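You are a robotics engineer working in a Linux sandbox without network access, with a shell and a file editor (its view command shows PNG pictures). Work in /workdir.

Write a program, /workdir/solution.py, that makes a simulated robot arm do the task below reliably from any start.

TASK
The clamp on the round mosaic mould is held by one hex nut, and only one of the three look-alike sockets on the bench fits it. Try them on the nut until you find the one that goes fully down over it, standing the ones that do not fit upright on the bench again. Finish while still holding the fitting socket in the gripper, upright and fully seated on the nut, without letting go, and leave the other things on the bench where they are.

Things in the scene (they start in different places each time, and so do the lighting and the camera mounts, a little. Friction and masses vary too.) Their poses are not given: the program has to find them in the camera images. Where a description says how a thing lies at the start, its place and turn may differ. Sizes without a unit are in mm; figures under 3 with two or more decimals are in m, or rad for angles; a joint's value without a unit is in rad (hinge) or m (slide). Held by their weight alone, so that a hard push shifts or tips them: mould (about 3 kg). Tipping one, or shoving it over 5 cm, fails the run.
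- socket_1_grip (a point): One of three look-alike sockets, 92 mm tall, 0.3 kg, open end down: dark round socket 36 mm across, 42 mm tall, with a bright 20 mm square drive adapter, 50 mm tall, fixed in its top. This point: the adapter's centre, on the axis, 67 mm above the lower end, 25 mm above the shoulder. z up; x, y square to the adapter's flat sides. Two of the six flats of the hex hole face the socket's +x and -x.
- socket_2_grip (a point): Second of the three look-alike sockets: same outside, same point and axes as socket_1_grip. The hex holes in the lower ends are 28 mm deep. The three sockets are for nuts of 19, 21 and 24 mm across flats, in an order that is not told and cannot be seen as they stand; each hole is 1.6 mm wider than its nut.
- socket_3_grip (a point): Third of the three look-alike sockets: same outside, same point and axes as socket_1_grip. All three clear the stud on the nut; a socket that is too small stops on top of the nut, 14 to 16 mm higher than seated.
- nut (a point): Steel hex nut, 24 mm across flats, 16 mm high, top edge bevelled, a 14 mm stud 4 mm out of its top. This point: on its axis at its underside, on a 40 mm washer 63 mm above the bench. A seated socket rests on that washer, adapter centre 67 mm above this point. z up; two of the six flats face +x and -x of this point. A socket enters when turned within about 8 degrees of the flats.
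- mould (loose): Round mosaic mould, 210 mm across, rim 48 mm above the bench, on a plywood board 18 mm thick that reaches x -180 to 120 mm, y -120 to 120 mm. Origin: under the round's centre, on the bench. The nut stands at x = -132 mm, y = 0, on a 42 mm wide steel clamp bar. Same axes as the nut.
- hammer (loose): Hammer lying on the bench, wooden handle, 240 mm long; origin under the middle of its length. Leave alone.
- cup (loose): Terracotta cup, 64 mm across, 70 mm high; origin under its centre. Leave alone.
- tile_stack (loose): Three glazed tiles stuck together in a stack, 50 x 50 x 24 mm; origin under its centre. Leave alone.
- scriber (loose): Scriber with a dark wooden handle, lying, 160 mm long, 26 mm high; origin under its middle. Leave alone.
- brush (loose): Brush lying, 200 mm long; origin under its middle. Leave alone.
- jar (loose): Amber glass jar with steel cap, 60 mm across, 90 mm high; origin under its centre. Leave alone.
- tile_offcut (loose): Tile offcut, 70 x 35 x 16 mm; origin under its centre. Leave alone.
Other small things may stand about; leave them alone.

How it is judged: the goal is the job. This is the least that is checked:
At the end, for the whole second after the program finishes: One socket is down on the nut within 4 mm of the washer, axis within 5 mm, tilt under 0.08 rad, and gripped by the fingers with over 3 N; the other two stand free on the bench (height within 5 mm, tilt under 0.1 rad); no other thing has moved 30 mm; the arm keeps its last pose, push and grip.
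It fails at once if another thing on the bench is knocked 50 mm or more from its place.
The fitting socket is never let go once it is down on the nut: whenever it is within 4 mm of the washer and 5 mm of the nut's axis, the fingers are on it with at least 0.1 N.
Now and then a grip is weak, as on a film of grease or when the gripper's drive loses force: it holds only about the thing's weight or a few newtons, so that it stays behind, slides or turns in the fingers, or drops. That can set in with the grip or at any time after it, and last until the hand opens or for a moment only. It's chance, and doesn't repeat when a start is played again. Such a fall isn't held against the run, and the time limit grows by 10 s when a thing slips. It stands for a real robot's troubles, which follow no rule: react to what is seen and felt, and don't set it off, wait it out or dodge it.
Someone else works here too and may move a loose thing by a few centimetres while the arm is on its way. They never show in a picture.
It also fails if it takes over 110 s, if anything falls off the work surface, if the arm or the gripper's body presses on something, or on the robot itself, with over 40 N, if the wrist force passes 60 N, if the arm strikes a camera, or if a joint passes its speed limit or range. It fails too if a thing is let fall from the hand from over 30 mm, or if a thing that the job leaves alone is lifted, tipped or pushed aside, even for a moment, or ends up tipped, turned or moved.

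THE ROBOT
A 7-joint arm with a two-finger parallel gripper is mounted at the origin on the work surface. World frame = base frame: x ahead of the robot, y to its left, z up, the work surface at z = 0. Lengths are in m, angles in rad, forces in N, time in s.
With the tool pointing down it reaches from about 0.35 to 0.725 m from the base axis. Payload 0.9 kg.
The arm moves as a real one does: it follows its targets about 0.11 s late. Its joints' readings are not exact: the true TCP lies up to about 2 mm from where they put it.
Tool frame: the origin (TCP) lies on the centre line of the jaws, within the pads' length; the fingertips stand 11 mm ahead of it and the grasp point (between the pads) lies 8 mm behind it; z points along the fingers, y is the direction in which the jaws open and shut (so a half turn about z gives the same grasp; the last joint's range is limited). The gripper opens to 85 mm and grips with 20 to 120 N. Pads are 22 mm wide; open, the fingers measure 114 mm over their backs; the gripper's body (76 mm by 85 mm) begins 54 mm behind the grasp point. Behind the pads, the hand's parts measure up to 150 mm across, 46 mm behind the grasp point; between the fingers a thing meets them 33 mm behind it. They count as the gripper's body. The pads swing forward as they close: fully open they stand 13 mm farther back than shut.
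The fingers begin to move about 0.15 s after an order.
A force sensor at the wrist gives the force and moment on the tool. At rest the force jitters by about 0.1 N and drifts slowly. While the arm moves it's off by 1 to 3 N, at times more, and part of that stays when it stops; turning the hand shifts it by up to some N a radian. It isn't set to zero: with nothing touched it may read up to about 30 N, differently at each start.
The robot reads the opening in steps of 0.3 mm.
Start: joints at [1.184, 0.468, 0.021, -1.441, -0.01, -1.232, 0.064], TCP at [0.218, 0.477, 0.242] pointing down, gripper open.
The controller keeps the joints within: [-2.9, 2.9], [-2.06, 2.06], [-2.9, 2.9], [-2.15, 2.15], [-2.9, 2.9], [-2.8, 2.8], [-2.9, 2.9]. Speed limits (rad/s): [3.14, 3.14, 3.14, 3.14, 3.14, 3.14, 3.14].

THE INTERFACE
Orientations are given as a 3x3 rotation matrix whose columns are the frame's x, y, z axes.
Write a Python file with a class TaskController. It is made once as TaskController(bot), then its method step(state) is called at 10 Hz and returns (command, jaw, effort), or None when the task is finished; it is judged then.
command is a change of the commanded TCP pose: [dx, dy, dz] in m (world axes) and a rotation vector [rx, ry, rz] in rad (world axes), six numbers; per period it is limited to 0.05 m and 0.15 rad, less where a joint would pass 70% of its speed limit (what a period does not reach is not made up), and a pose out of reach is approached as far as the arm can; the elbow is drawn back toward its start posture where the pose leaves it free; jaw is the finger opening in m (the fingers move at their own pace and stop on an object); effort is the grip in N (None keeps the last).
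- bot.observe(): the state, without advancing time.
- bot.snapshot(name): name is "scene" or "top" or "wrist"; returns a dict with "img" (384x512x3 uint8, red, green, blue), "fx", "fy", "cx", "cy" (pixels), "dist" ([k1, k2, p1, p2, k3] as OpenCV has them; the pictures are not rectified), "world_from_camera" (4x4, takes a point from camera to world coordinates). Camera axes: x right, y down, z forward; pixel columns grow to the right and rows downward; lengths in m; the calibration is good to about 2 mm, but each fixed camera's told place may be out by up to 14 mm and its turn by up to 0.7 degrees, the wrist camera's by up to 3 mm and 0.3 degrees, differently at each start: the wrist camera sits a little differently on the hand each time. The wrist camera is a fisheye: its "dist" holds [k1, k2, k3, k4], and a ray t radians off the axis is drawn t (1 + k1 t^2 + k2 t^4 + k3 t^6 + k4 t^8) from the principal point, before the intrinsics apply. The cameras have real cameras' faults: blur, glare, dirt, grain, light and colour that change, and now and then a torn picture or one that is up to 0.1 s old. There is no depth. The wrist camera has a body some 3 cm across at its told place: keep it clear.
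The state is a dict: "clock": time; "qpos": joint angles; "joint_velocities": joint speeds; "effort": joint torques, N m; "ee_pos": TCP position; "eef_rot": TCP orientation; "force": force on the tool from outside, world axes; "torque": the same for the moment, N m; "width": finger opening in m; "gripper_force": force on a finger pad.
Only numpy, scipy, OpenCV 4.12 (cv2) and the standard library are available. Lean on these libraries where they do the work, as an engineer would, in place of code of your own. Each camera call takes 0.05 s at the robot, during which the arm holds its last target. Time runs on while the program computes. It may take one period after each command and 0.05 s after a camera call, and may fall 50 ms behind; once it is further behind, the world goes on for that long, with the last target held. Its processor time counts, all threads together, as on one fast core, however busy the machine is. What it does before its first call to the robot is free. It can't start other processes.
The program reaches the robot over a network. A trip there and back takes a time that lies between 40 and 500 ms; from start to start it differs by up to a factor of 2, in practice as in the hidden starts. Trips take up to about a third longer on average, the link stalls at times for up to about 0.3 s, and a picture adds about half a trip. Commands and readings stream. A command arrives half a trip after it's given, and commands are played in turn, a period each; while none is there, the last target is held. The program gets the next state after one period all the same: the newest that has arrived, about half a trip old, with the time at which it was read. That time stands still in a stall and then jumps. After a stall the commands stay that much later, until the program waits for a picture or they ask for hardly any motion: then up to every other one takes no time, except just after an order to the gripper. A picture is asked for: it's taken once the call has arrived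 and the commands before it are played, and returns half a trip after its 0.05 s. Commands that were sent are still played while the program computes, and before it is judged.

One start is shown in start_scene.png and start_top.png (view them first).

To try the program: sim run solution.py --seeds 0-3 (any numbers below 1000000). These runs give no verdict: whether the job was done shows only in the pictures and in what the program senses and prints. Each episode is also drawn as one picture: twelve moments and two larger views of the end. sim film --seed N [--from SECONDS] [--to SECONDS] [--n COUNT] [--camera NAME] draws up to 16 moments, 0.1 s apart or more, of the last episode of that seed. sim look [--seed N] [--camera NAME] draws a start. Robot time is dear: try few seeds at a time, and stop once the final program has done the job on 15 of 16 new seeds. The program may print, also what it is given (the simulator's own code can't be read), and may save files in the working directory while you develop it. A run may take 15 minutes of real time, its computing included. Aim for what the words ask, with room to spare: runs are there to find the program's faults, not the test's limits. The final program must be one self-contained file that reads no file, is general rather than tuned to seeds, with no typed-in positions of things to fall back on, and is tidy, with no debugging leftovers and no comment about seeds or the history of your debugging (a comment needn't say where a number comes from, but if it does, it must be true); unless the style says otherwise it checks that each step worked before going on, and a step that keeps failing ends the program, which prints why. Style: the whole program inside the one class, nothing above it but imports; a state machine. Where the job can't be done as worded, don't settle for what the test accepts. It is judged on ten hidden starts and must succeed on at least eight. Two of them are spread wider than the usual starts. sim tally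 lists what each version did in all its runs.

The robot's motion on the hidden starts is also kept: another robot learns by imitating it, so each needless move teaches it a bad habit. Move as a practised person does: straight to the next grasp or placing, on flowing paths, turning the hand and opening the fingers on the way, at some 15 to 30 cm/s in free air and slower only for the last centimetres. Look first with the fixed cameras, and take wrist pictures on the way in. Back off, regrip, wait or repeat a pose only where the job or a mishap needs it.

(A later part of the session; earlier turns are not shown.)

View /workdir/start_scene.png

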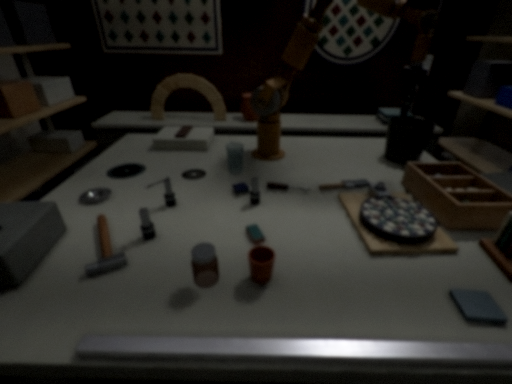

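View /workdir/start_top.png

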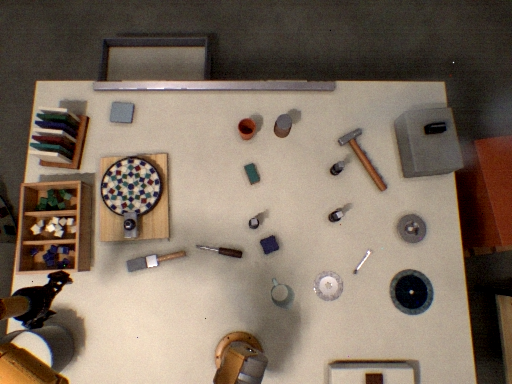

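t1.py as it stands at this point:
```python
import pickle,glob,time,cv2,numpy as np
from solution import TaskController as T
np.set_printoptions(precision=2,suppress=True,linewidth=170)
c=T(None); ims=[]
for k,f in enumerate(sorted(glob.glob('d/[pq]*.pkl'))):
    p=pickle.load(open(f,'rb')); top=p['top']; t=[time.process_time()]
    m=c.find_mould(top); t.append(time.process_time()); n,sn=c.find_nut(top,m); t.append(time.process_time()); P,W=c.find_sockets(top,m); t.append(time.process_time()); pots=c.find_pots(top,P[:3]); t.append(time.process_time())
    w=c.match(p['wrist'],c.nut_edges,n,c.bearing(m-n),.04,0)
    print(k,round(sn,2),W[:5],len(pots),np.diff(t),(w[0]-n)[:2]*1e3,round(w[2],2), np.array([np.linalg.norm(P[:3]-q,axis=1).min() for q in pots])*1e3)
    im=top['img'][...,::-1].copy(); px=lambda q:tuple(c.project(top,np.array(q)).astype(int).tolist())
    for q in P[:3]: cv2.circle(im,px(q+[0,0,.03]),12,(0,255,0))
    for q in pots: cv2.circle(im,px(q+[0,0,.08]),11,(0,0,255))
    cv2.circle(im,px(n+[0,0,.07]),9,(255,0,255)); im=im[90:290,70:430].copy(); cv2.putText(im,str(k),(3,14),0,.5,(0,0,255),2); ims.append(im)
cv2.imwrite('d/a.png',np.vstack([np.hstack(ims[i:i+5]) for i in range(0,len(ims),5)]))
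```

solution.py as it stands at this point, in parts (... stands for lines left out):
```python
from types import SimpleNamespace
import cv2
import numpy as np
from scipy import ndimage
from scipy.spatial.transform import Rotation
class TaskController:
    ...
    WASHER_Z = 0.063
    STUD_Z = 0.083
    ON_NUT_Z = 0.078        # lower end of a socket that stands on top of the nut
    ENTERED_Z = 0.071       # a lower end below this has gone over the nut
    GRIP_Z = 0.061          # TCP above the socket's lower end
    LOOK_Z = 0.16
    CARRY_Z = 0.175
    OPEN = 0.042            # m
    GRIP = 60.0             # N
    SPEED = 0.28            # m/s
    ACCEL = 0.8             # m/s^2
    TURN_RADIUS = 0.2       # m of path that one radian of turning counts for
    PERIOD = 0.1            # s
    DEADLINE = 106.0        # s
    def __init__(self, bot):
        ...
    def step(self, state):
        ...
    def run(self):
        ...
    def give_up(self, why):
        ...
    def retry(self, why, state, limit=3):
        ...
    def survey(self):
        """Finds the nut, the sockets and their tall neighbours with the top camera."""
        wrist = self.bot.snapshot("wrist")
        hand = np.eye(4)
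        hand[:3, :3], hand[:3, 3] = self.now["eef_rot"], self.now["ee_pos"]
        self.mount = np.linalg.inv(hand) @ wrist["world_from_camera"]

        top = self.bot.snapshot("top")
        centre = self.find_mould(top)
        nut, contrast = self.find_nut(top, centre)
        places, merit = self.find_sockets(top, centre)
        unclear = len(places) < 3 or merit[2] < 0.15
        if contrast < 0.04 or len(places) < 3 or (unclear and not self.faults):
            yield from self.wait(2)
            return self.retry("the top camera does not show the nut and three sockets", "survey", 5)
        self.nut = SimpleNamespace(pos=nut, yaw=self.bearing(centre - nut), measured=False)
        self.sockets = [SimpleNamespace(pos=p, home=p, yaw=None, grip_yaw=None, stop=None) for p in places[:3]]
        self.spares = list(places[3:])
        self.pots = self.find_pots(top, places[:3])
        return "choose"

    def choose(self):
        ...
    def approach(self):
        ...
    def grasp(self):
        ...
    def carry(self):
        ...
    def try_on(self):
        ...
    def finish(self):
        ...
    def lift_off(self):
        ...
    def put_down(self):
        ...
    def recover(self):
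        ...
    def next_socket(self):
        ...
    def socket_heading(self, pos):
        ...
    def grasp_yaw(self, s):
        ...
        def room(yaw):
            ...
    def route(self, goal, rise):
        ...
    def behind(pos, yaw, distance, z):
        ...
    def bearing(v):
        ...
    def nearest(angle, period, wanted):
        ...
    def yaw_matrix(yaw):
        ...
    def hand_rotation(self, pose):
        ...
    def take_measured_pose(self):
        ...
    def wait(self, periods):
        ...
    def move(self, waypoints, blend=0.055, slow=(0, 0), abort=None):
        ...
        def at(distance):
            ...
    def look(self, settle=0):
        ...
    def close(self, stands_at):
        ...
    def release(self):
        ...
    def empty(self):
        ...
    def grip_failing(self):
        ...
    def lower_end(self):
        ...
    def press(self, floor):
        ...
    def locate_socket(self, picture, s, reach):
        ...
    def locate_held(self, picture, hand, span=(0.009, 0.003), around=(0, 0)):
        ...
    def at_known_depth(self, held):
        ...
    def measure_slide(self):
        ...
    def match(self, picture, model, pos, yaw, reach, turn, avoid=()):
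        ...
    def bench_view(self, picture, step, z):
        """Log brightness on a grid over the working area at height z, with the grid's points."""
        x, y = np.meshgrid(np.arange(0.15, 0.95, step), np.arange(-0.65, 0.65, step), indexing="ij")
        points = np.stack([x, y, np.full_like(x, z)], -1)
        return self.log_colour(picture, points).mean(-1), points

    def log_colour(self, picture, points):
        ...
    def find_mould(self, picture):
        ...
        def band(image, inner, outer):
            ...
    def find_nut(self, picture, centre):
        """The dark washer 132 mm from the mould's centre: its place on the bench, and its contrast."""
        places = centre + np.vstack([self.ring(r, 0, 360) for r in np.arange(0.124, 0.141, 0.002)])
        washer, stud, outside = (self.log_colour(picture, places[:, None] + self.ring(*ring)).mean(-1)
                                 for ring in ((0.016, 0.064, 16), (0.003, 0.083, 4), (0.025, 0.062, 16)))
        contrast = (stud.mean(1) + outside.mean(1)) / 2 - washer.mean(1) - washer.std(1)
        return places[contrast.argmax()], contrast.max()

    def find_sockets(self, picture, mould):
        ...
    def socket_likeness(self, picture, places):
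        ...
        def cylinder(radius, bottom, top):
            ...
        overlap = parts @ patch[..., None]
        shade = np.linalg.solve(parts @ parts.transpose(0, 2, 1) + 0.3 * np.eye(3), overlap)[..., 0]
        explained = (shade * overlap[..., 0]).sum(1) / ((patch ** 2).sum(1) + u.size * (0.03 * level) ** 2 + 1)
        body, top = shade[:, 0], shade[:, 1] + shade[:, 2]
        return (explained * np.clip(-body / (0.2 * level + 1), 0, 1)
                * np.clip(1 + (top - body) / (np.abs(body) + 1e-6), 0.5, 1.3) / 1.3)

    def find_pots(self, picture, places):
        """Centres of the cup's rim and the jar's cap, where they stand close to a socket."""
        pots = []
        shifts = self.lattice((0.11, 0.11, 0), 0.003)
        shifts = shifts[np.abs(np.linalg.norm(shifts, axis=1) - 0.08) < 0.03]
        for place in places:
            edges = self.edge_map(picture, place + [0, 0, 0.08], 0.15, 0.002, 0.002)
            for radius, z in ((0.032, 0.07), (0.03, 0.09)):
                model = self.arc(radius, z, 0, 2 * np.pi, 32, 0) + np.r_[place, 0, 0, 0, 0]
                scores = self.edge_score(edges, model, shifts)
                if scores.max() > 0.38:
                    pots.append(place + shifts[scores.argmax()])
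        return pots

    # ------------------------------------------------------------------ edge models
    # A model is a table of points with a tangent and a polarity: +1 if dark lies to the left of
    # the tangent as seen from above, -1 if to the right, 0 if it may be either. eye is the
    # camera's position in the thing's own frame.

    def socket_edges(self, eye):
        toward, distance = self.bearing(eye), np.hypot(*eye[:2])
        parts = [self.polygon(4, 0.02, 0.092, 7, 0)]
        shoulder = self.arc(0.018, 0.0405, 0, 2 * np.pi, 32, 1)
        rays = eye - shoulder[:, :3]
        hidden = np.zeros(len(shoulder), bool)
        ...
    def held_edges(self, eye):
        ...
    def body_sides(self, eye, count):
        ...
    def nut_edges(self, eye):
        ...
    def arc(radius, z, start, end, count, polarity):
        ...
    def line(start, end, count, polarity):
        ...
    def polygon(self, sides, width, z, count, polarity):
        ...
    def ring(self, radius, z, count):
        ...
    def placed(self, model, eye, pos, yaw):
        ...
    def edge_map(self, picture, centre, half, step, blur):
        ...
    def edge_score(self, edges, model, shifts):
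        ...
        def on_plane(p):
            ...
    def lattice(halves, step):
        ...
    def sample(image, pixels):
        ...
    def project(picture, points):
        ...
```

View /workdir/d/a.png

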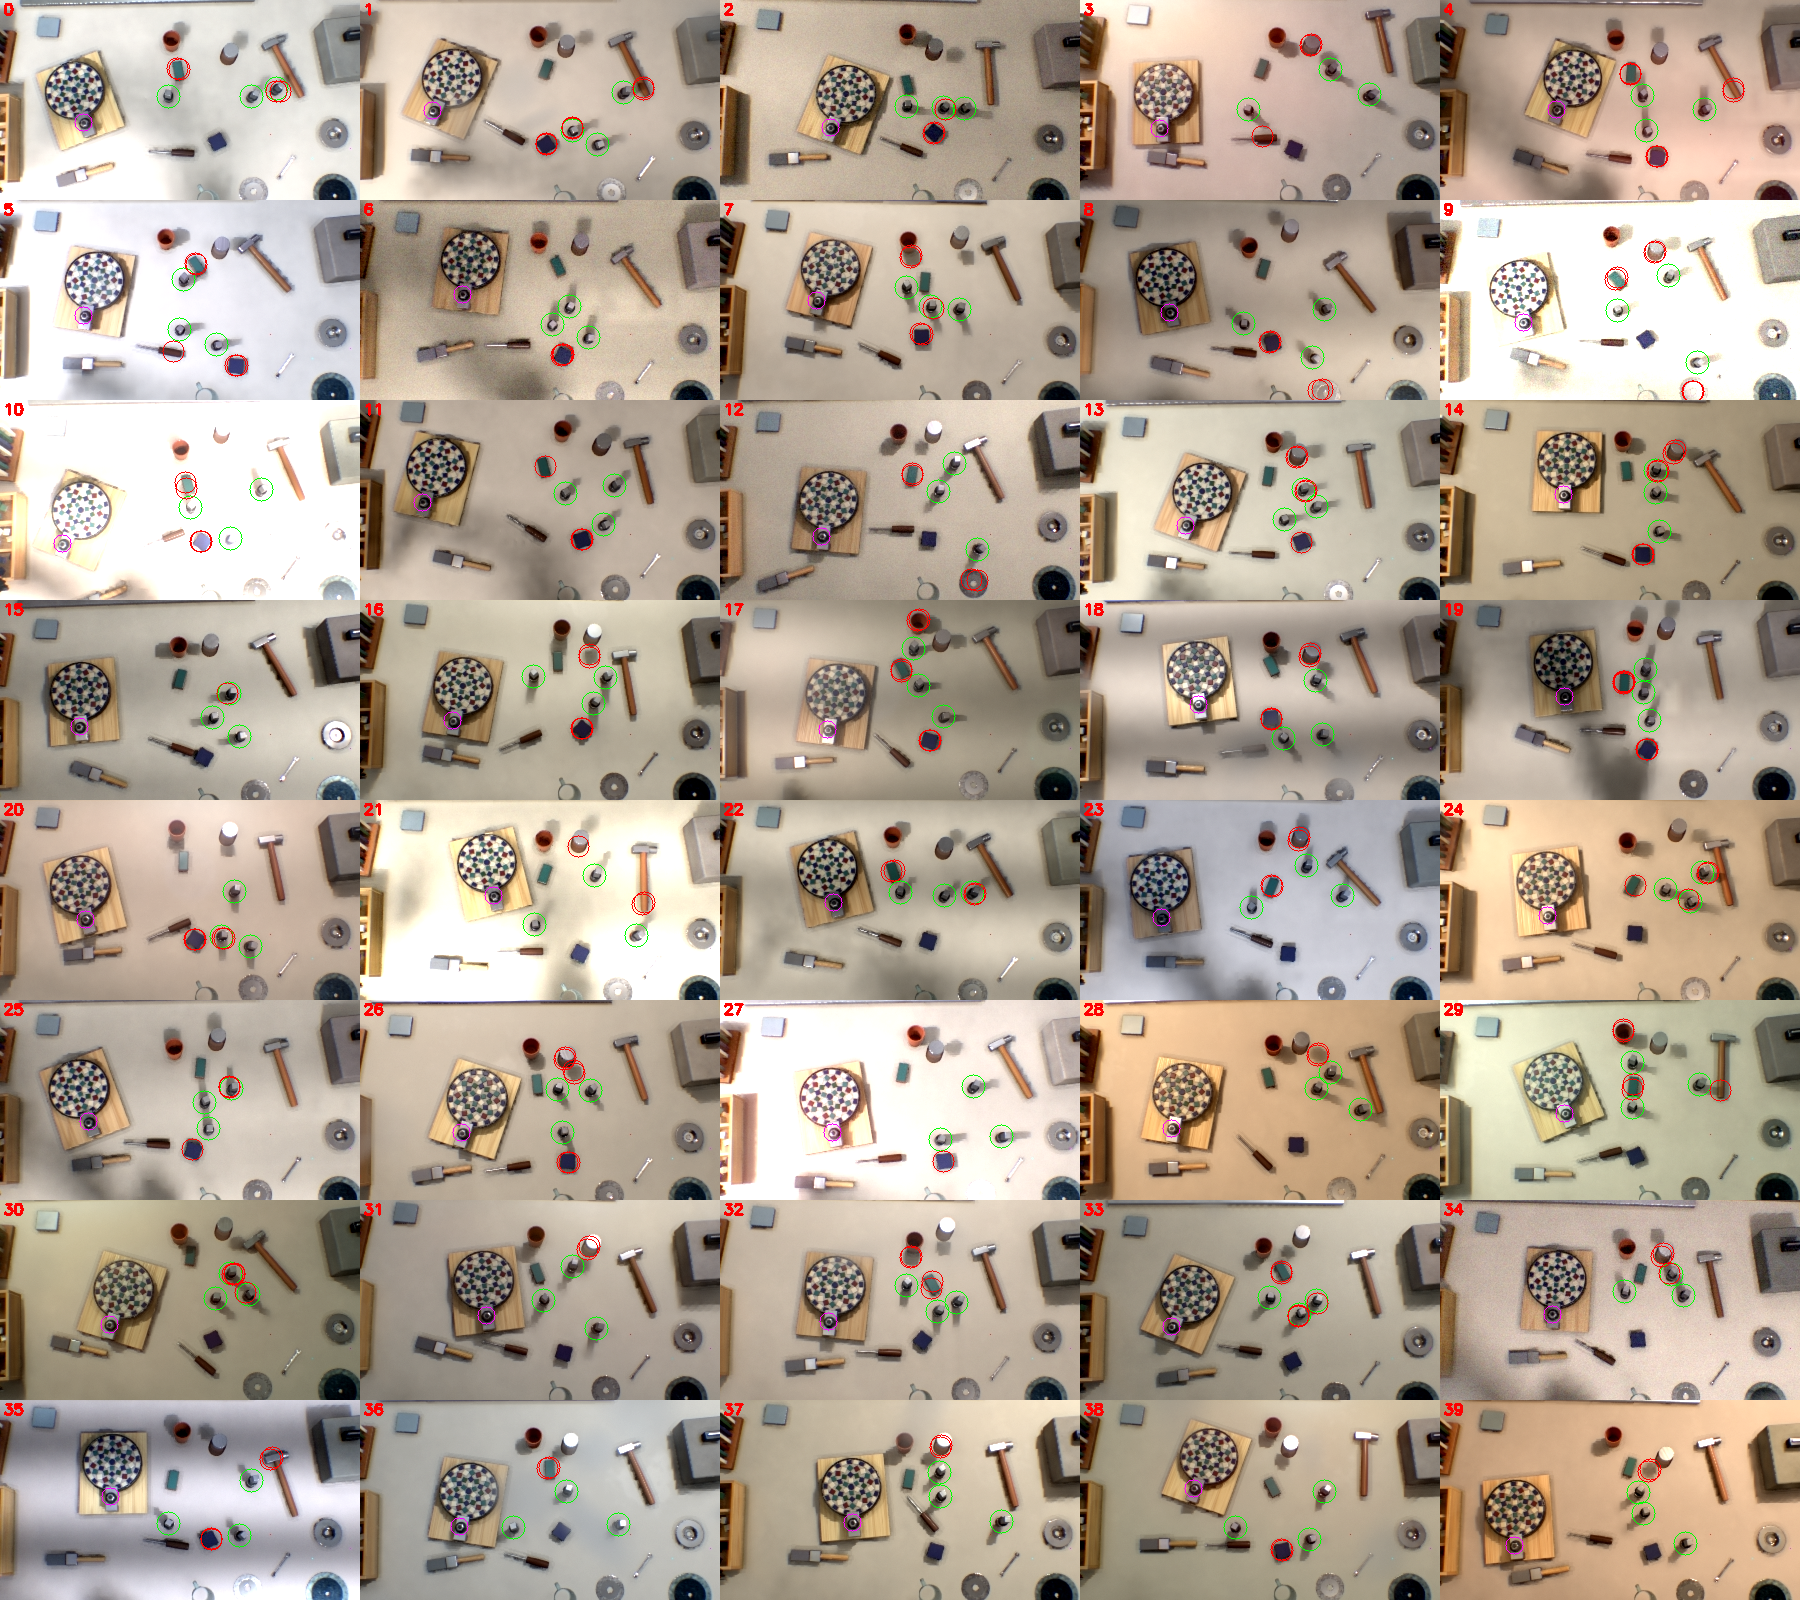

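```bash
cd /workdir; python3 - <<'E'
s=open('solution.py').read()
a=s.index('    def find_pots'); b=s.index('    # ------------------------------------------------------------------ edge models')
s=s[:a]+'''    def find_pots(self, picture, places):
        """Centres of the cup and the jar (a round top on a reddish wall) where they are near a socket."""
        pots = []
        shifts = self.lattice((0.12, 0.12, 0), 0.003)
        shifts = shifts[np.abs(np.linalg.norm(shifts, axis=1) - 0.085) < 0.035]
        for place in places:
            edges = self.edge_map(picture, place + [0, 0, 0.08], 0.16, 0.002, 0.002)
            toward = self.bearing(edges.eye - place)
            wall = self.arc(0.027, 0.04, toward - 1.2, toward + 1.2, 7, 0)[:, :3]
            red = self.log_colour(picture, place + shifts[:, None] + wall) @ [1, -1, 0]
            red = np.median(red, axis=1) - np.median(red)
            rims = (self.arc(r, z, 0, 2 * np.pi, 32, 0) + np.r_[place, 0, 0, 0, 0] for r, z in ((0.032, 0.07), (0.03, 0.09)))
            scores = np.max([self.edge_score(edges, rim, shifts) for rim in rims], axis=0) * (red > 0.1)
            for _ in range(2):
                if scores.max() > 0.4:
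                    pots.append(place + shifts[scores.argmax()])
                    scores[np.linalg.norm(shifts - shifts[scores.argmax()], axis=1) < 0.05] = 0
        return pots

'''+s[b:]
s=s.replace('''        return self.log_colour(picture, points).mean(-1), points
''','''        return self.log_grey(picture, points), points

    def log_grey(self, picture, points):
        return np.log(self.sample(picture["img"], self.project(picture, points)).mean(-1, dtype=np.float32) + 12)
''')
s=s.replace("(self.log_colour(picture, places[:, None] + self.ring(*ring)).mean(-1)","(self.log_grey(picture, places[:, None] + self.ring(*ring))")
s=s.replace('''        unclear = len(places) < 3 or merit[2] < 0.15
        if contrast < 0.04 or len(places) < 3 or (unclear and not self.faults):
''','''        if len(places) < 3 or contrast < 0.02 or (min(merit[2] / 0.15, contrast / 0.06) < 1 and not self.faults):
''')
open('solution.py','w').write(s)
E
python3 t1.py | cut -c1-60 | head -40 | awk '{print $1,$2,$5,$6}' | paste - - - - -
cat > harness.txt <<'E'

import pickle as _pk
_Base=TaskController
class _Bot:
    def __init__(s,b,o): s.b=b; s.o=o
    def observe(s): return s.b.observe()
    def snapshot(s,n):
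        p=s.b.snapshot(n); s.o.pics.append(dict(p,name=n,tag=s.o.cur,t=s.b.observe()['clock'],pose=s.o.pose.copy())); return p
class TaskController(_Base):
    def __init__(s,bot):
        s.log=[]; s.pics=[]; s.cur=''; s.id=None; s.ev=[]; s.mem={}
        super().__init__(_Bot(bot,s))
        for n in 'survey choose approach grasp carry try_on finish lift_off put_down recover stand_up search'.split():
            if hasattr(s,n): setattr(s,n,s.wrap(n,getattr(s,n)))
    def wrap(s,n,f):
        def g():
            s.cur=n; s.t0=len(s.log); s.ev.append('%s@%.1f'%(n,s.now['clock']))
            return (yield from f())
        return g
    def match(s,p,m,pos,*a,**k):
        r=super().match(p,m,pos,*a,**k); s.ev.append('[%s %.2f d%.1f]'%(m.__name__[:3],r[2],1e3*np.linalg.norm(r[0]-pos))); return r
    def locate_held(s,*a,**k):
        r=super().locate_held(*a,**k); s.ev.append('[held %s]'%(None if r is None else np.round((r-[0,0,s.held[2]])*1e3,1))); return r
    def press(s,f):
        p=s.pose.copy(); t=s.now['clock']; r=yield from super().press(f); s.ev.append('<press %s %.1f %.1fs F%s d%s>'%(r,s.lower_end()*1e3,s.now['clock']-t,np.round(s.now['force']-s.rest_force),np.round((s.now['ee_pos']-p[:3])[:2]*1e3,1))); return r
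    def inject(s,r): return r
    def step(s,st):
        if s.id is None: s.id='%05d'%int(abs(st['force'][0])*1e3)
        try: r=super().step(st)
        except Exception:
            import traceback; traceback.print_exc(file=__import__('sys').stdout); r=None
        if r is not None: r=s.inject(r)
        s.log.append(dict(st,p=s.pose[:3].copy(),pose=s.pose.copy(),cur=s.cur,jaw=s.jaw))
        if r is None or st['clock']>108:
            print(s.id,' '.join(s.ev).replace('approach@','\n approach@')); _pk.dump(dict(log=s.log,pics=s.pics),open('/workdir/d/r_%s.pkl'%s.id,'wb')); return None
        return r
E
cat > dev.sh <<'E'
cat solution.py harness.txt $2 > dev.py; sim run dev.py --seeds $1 | grep -v -e drawn -e printed: | sed 's/peaks (forces.*limit)://'
E
bash dev.sh 4-9
```

View /workdir/d/a.png

```text
0 0.24 0.33 0.1	1 0.09 0.37 0.12	2 0.21 0.3 0.06	3 0.09 0.23 0.05	4 0.39 0.29 0.07
5 0.1 0.29 0.09	6 0.29 0.29 0.07	7 0.14 0.29 0.07	8 0.62 0.15 0.12	9 0.16 0.43 0.09
10 0.18 0.17 0.14	11 0.29 0.42 0.07	12 0.38 0.28 0.1	13 0.19 0.32 0.06	14 0.13 0.34 0.06
15 0.4 0.34 0.09	16 0.17 0.26 0.07	17 0.17 0.29 0.1	18 0.14 0.24 0.08	19 0.55 0.3 0.09
20 0.18 0.32 0.1	21 0.29 0.32 0.1	22 0.46 0.37 0.09	23 0.29 0.35 0.09	24 0.12 0.29 0.08
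25 0.33 0.3 0.09	26 0.27 0.28 0.07	27 0.16 0.3 0.06	28 0.21 0.32 0.07	29 0.17 0.34 0.07
30 0.31 0.33 0.08	31 0.32 0.2 0.07	32 0.23 0.26 0.09	33 0.39 0.16 0.07	34 0.38 0.25 0.12
35 0.45 0.29 0.08	36 0.37 0.27 0.1	37 0.33 0.29 0.06	38 0.41 0.25 0.06	39 0.41 0.27 0.08
seed 4: ran (13.33 s, 0.53 s of it while the program computed)
   {'wrist_N': 19.02, 'joint_speed': 0.2}
    12.0 s: the socket is seated and held
    20611 survey@0.0 choose@0.0 
     approach@0.0 [soc 0.63 d11.3] grasp@4.0 carry@5.6 [held [-1.1  0.3  2.6]] [nut 0.69 d8.5] try_on@7.8 <press True 62.9 2.8s F[-6. -1. 19.] d[0.8 0.4]> [held None] [held None] finish@12.0
seed 5: ran (14.56 s, 0.51 s of it while the program computed)
   {'wrist_N': 31.94, 'joint_speed': 0.3}
    13.2 s: the socket is seated and held
    04109 survey@0.0 choose@0.0 
     approach@0.0 [soc 0.67 d2.2] grasp@3.6 carry@5.2 [held [-1.  2.  1.]] [nut 0.63 d2.0] try_on@7.5 <press True 74.7 1.9s F[ 0. -1.  6.] d[0.5 0.3]> <press True 63.1 1.7s F[-10.  -5.  34.] d[ 1.2 -0.1]> [held None] [held None] finish@13.2
seed 6: ran (27.49 s, 0.69 s of it while the program computed)
   {'wrist_N': 25.31, 'joint_speed': 0.32}
    26.1 s: the socket is seated and held
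    09290 survey@0.0 choose@0.0 
     approach@0.0 [soc 0.50 d3.2] grasp@4.1 carry@5.9 [held [-1.1  1.3 -1.5]] [nut 0.66 d5.9] try_on@8.0 <press True 78.8 1.5s F[-3.  1. 14.] d[0.8 0.6]> <press True 78.7 0.7s F[-3. -3. 21.] d[ 1.1 -0.3]> lift_off@11.9 put_down@11.9 [held [ 0.1  1.6 -3.1]] [soc 0.68 d0.0] choose@15.5 
     approach@15.5 [soc 0.55 d1.9] grasp@17.0 carry@18.7 [held [ 2.   1.  -3.8]] [nut 0.57 d0.2] try_on@21.3 <press True 63.1 3.3s F[-7. -1. 17.] d[0.3 0.2]> [held None] [held None] finish@26.1
seed 7: ran (40.09 s, 0.87 s of it while the program computed)
   {'wrist_N': 22.41, 'joint_speed': 0.32}
    38.7 s: the socket is seated and held
    04922 survey@0.0 choose@0.0 
     approach@0.0 [soc 0.71 d2.5] grasp@3.9 carry@5.5 [held [-2.1 -0.7  0.6]] [nut 0.64 d1.5] try_on@7.7 <press True 78.3 1.6s F[-4. -0. 14.] d[0.5 0.4]> <press True 78.7 0.4s F[-1. -1.  9.] d[-0.7  0.7]> lift_off@11.3 put_down@11.3 [held [ 1.  -0.7 -2.5]] [soc 0.24 d21.8] choose@14.9 
     approach@14.9 [soc 0.64 d0.6] grasp@16.4 carry@18.3 [held [-1.7 -0.7  0. ]] [nut 0.62 d0.2] try_on@20.9 <press True 78.8 1.4s F[-3.  0. 17.] d[0.3 0.4]> <press True 78.8 0.7s F[-4. -2. 19.] d[0.5 0.6]> lift_off@24.7 put_down@24.7 [held [-0.6  0.2 -1.5]] [soc 0.70 d0.6] choose@28.3 
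     approach@28.3 [soc 0.71 d1.3] grasp@29.8 carry@31.4 [held [-0.9 -0.4 -0.5]] [nut 0.62 d0.4] try_on@34.3 <press True 63.0 3.0s F[-6. -2. 15.] d[-0.2  0. ]> [held None] [held None] finish@38.7
seed 8: ran (45.28 s, 0.78 s of it while the program computed)
   {'wrist_N': 26.03, 'joint_speed': 0.32}; upsets: ['socket_1 was moved 16 mm at 17.5 s']
    43.9 s: the socket is seated and held
    00326 survey@0.0 choose@0.0 
     approach@0.0 [soc 0.55 d6.9] grasp@3.9 carry@5.9 [held [-0.6 -0.4 -1.1]] [nut 0.75 d4.1] try_on@7.9 <press True 78.7 1.5s F[-3.  0. 12.] d[0.7 0.5]> <press True 78.7 1.4s F[-2. -1. 11.] d[0.5 0.1]> lift_off@12.4 put_down@12.4 [held [-1.7 -0.7  1.7]] choose@15.8 
     approach@15.8 [soc 0.60 d14.8] grasp@18.3 carry@20.2 [held [-0.4 -0.7  0.5]] [nut 0.70 d0.9] try_on@23.0 <press True 78.7 1.6s F[-3. -0. 16.] d[0.8 0.5]> <press True 78.7 1.0s F[-4. -1. 26.] d[0.9 0.6]> lift_off@27.3 put_down@27.3 [held [-0.4 -1.2  0.5]] [soc 0.69 d4.6] choose@31.7 
     approach@31.7 [soc 0.67 d1.9] grasp@33.4 carry@35.1 [held [-0.9 -0.3 -2.3]] [nut 0.70 d0.0] try_on@38.2 <press True 62.9 4.0s F[-7. -2. 17.] d[-0.3  0.2]> [held None] [held None] finish@43.9
seed 9: ran (45.14 s, 0.69 s of it while the program computed)
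   {'wrist_N': 25.93, 'joint_speed': 0.34}; upsets: ['socket_1 was moved 22 mm at 3.3 s']
    43.8 s: the socket is seated and held
    09206 survey@0.0 choose@0.0 
     approach@0.0 [soc 0.59 d38.5] grasp@3.8 carry@5.7 [held [ 0.6  1.3 -2.1]] [nut 0.61 d16.8] try_on@8.1 <press True 78.6 1.5s F[-2.  0. 16.] d[0.4 0.3]> <press True 78.6 0.7s F[-3. -2. 19.] d[0.5 0.6]> lift_off@11.9 put_down@11.9 [held [-0.2  1.7 -1.7]] choose@15.4 
     approach@15.4 [soc 0.68 d17.1] grasp@17.3 carry@19.4 [held [ 0.7  2.  -0.5]] [nut 0.62 d0.3] try_on@22.4 <press True 78.0 1.7s F[-3. -1. 17.] d[0.4 0.3]> <press True 76.4 1.0s F[-9. -4. 27.] d[-0.2  0.2]> lift_off@26.8 put_down@26.8 [held [ 1.1  1.6 -0.9]] choose@30.9 
     approach@30.9 [soc 0.51 d16.0] grasp@33.4 carry@35.4 [held [ 1.6  2.  -0.8]] [nut 0.63 d0.0] try_on@38.8 <press True 61.0 3.5s F[-1.  0.  8.] d[0.5 0.5]> [held None] [held None] finish@43.8
6 run
```

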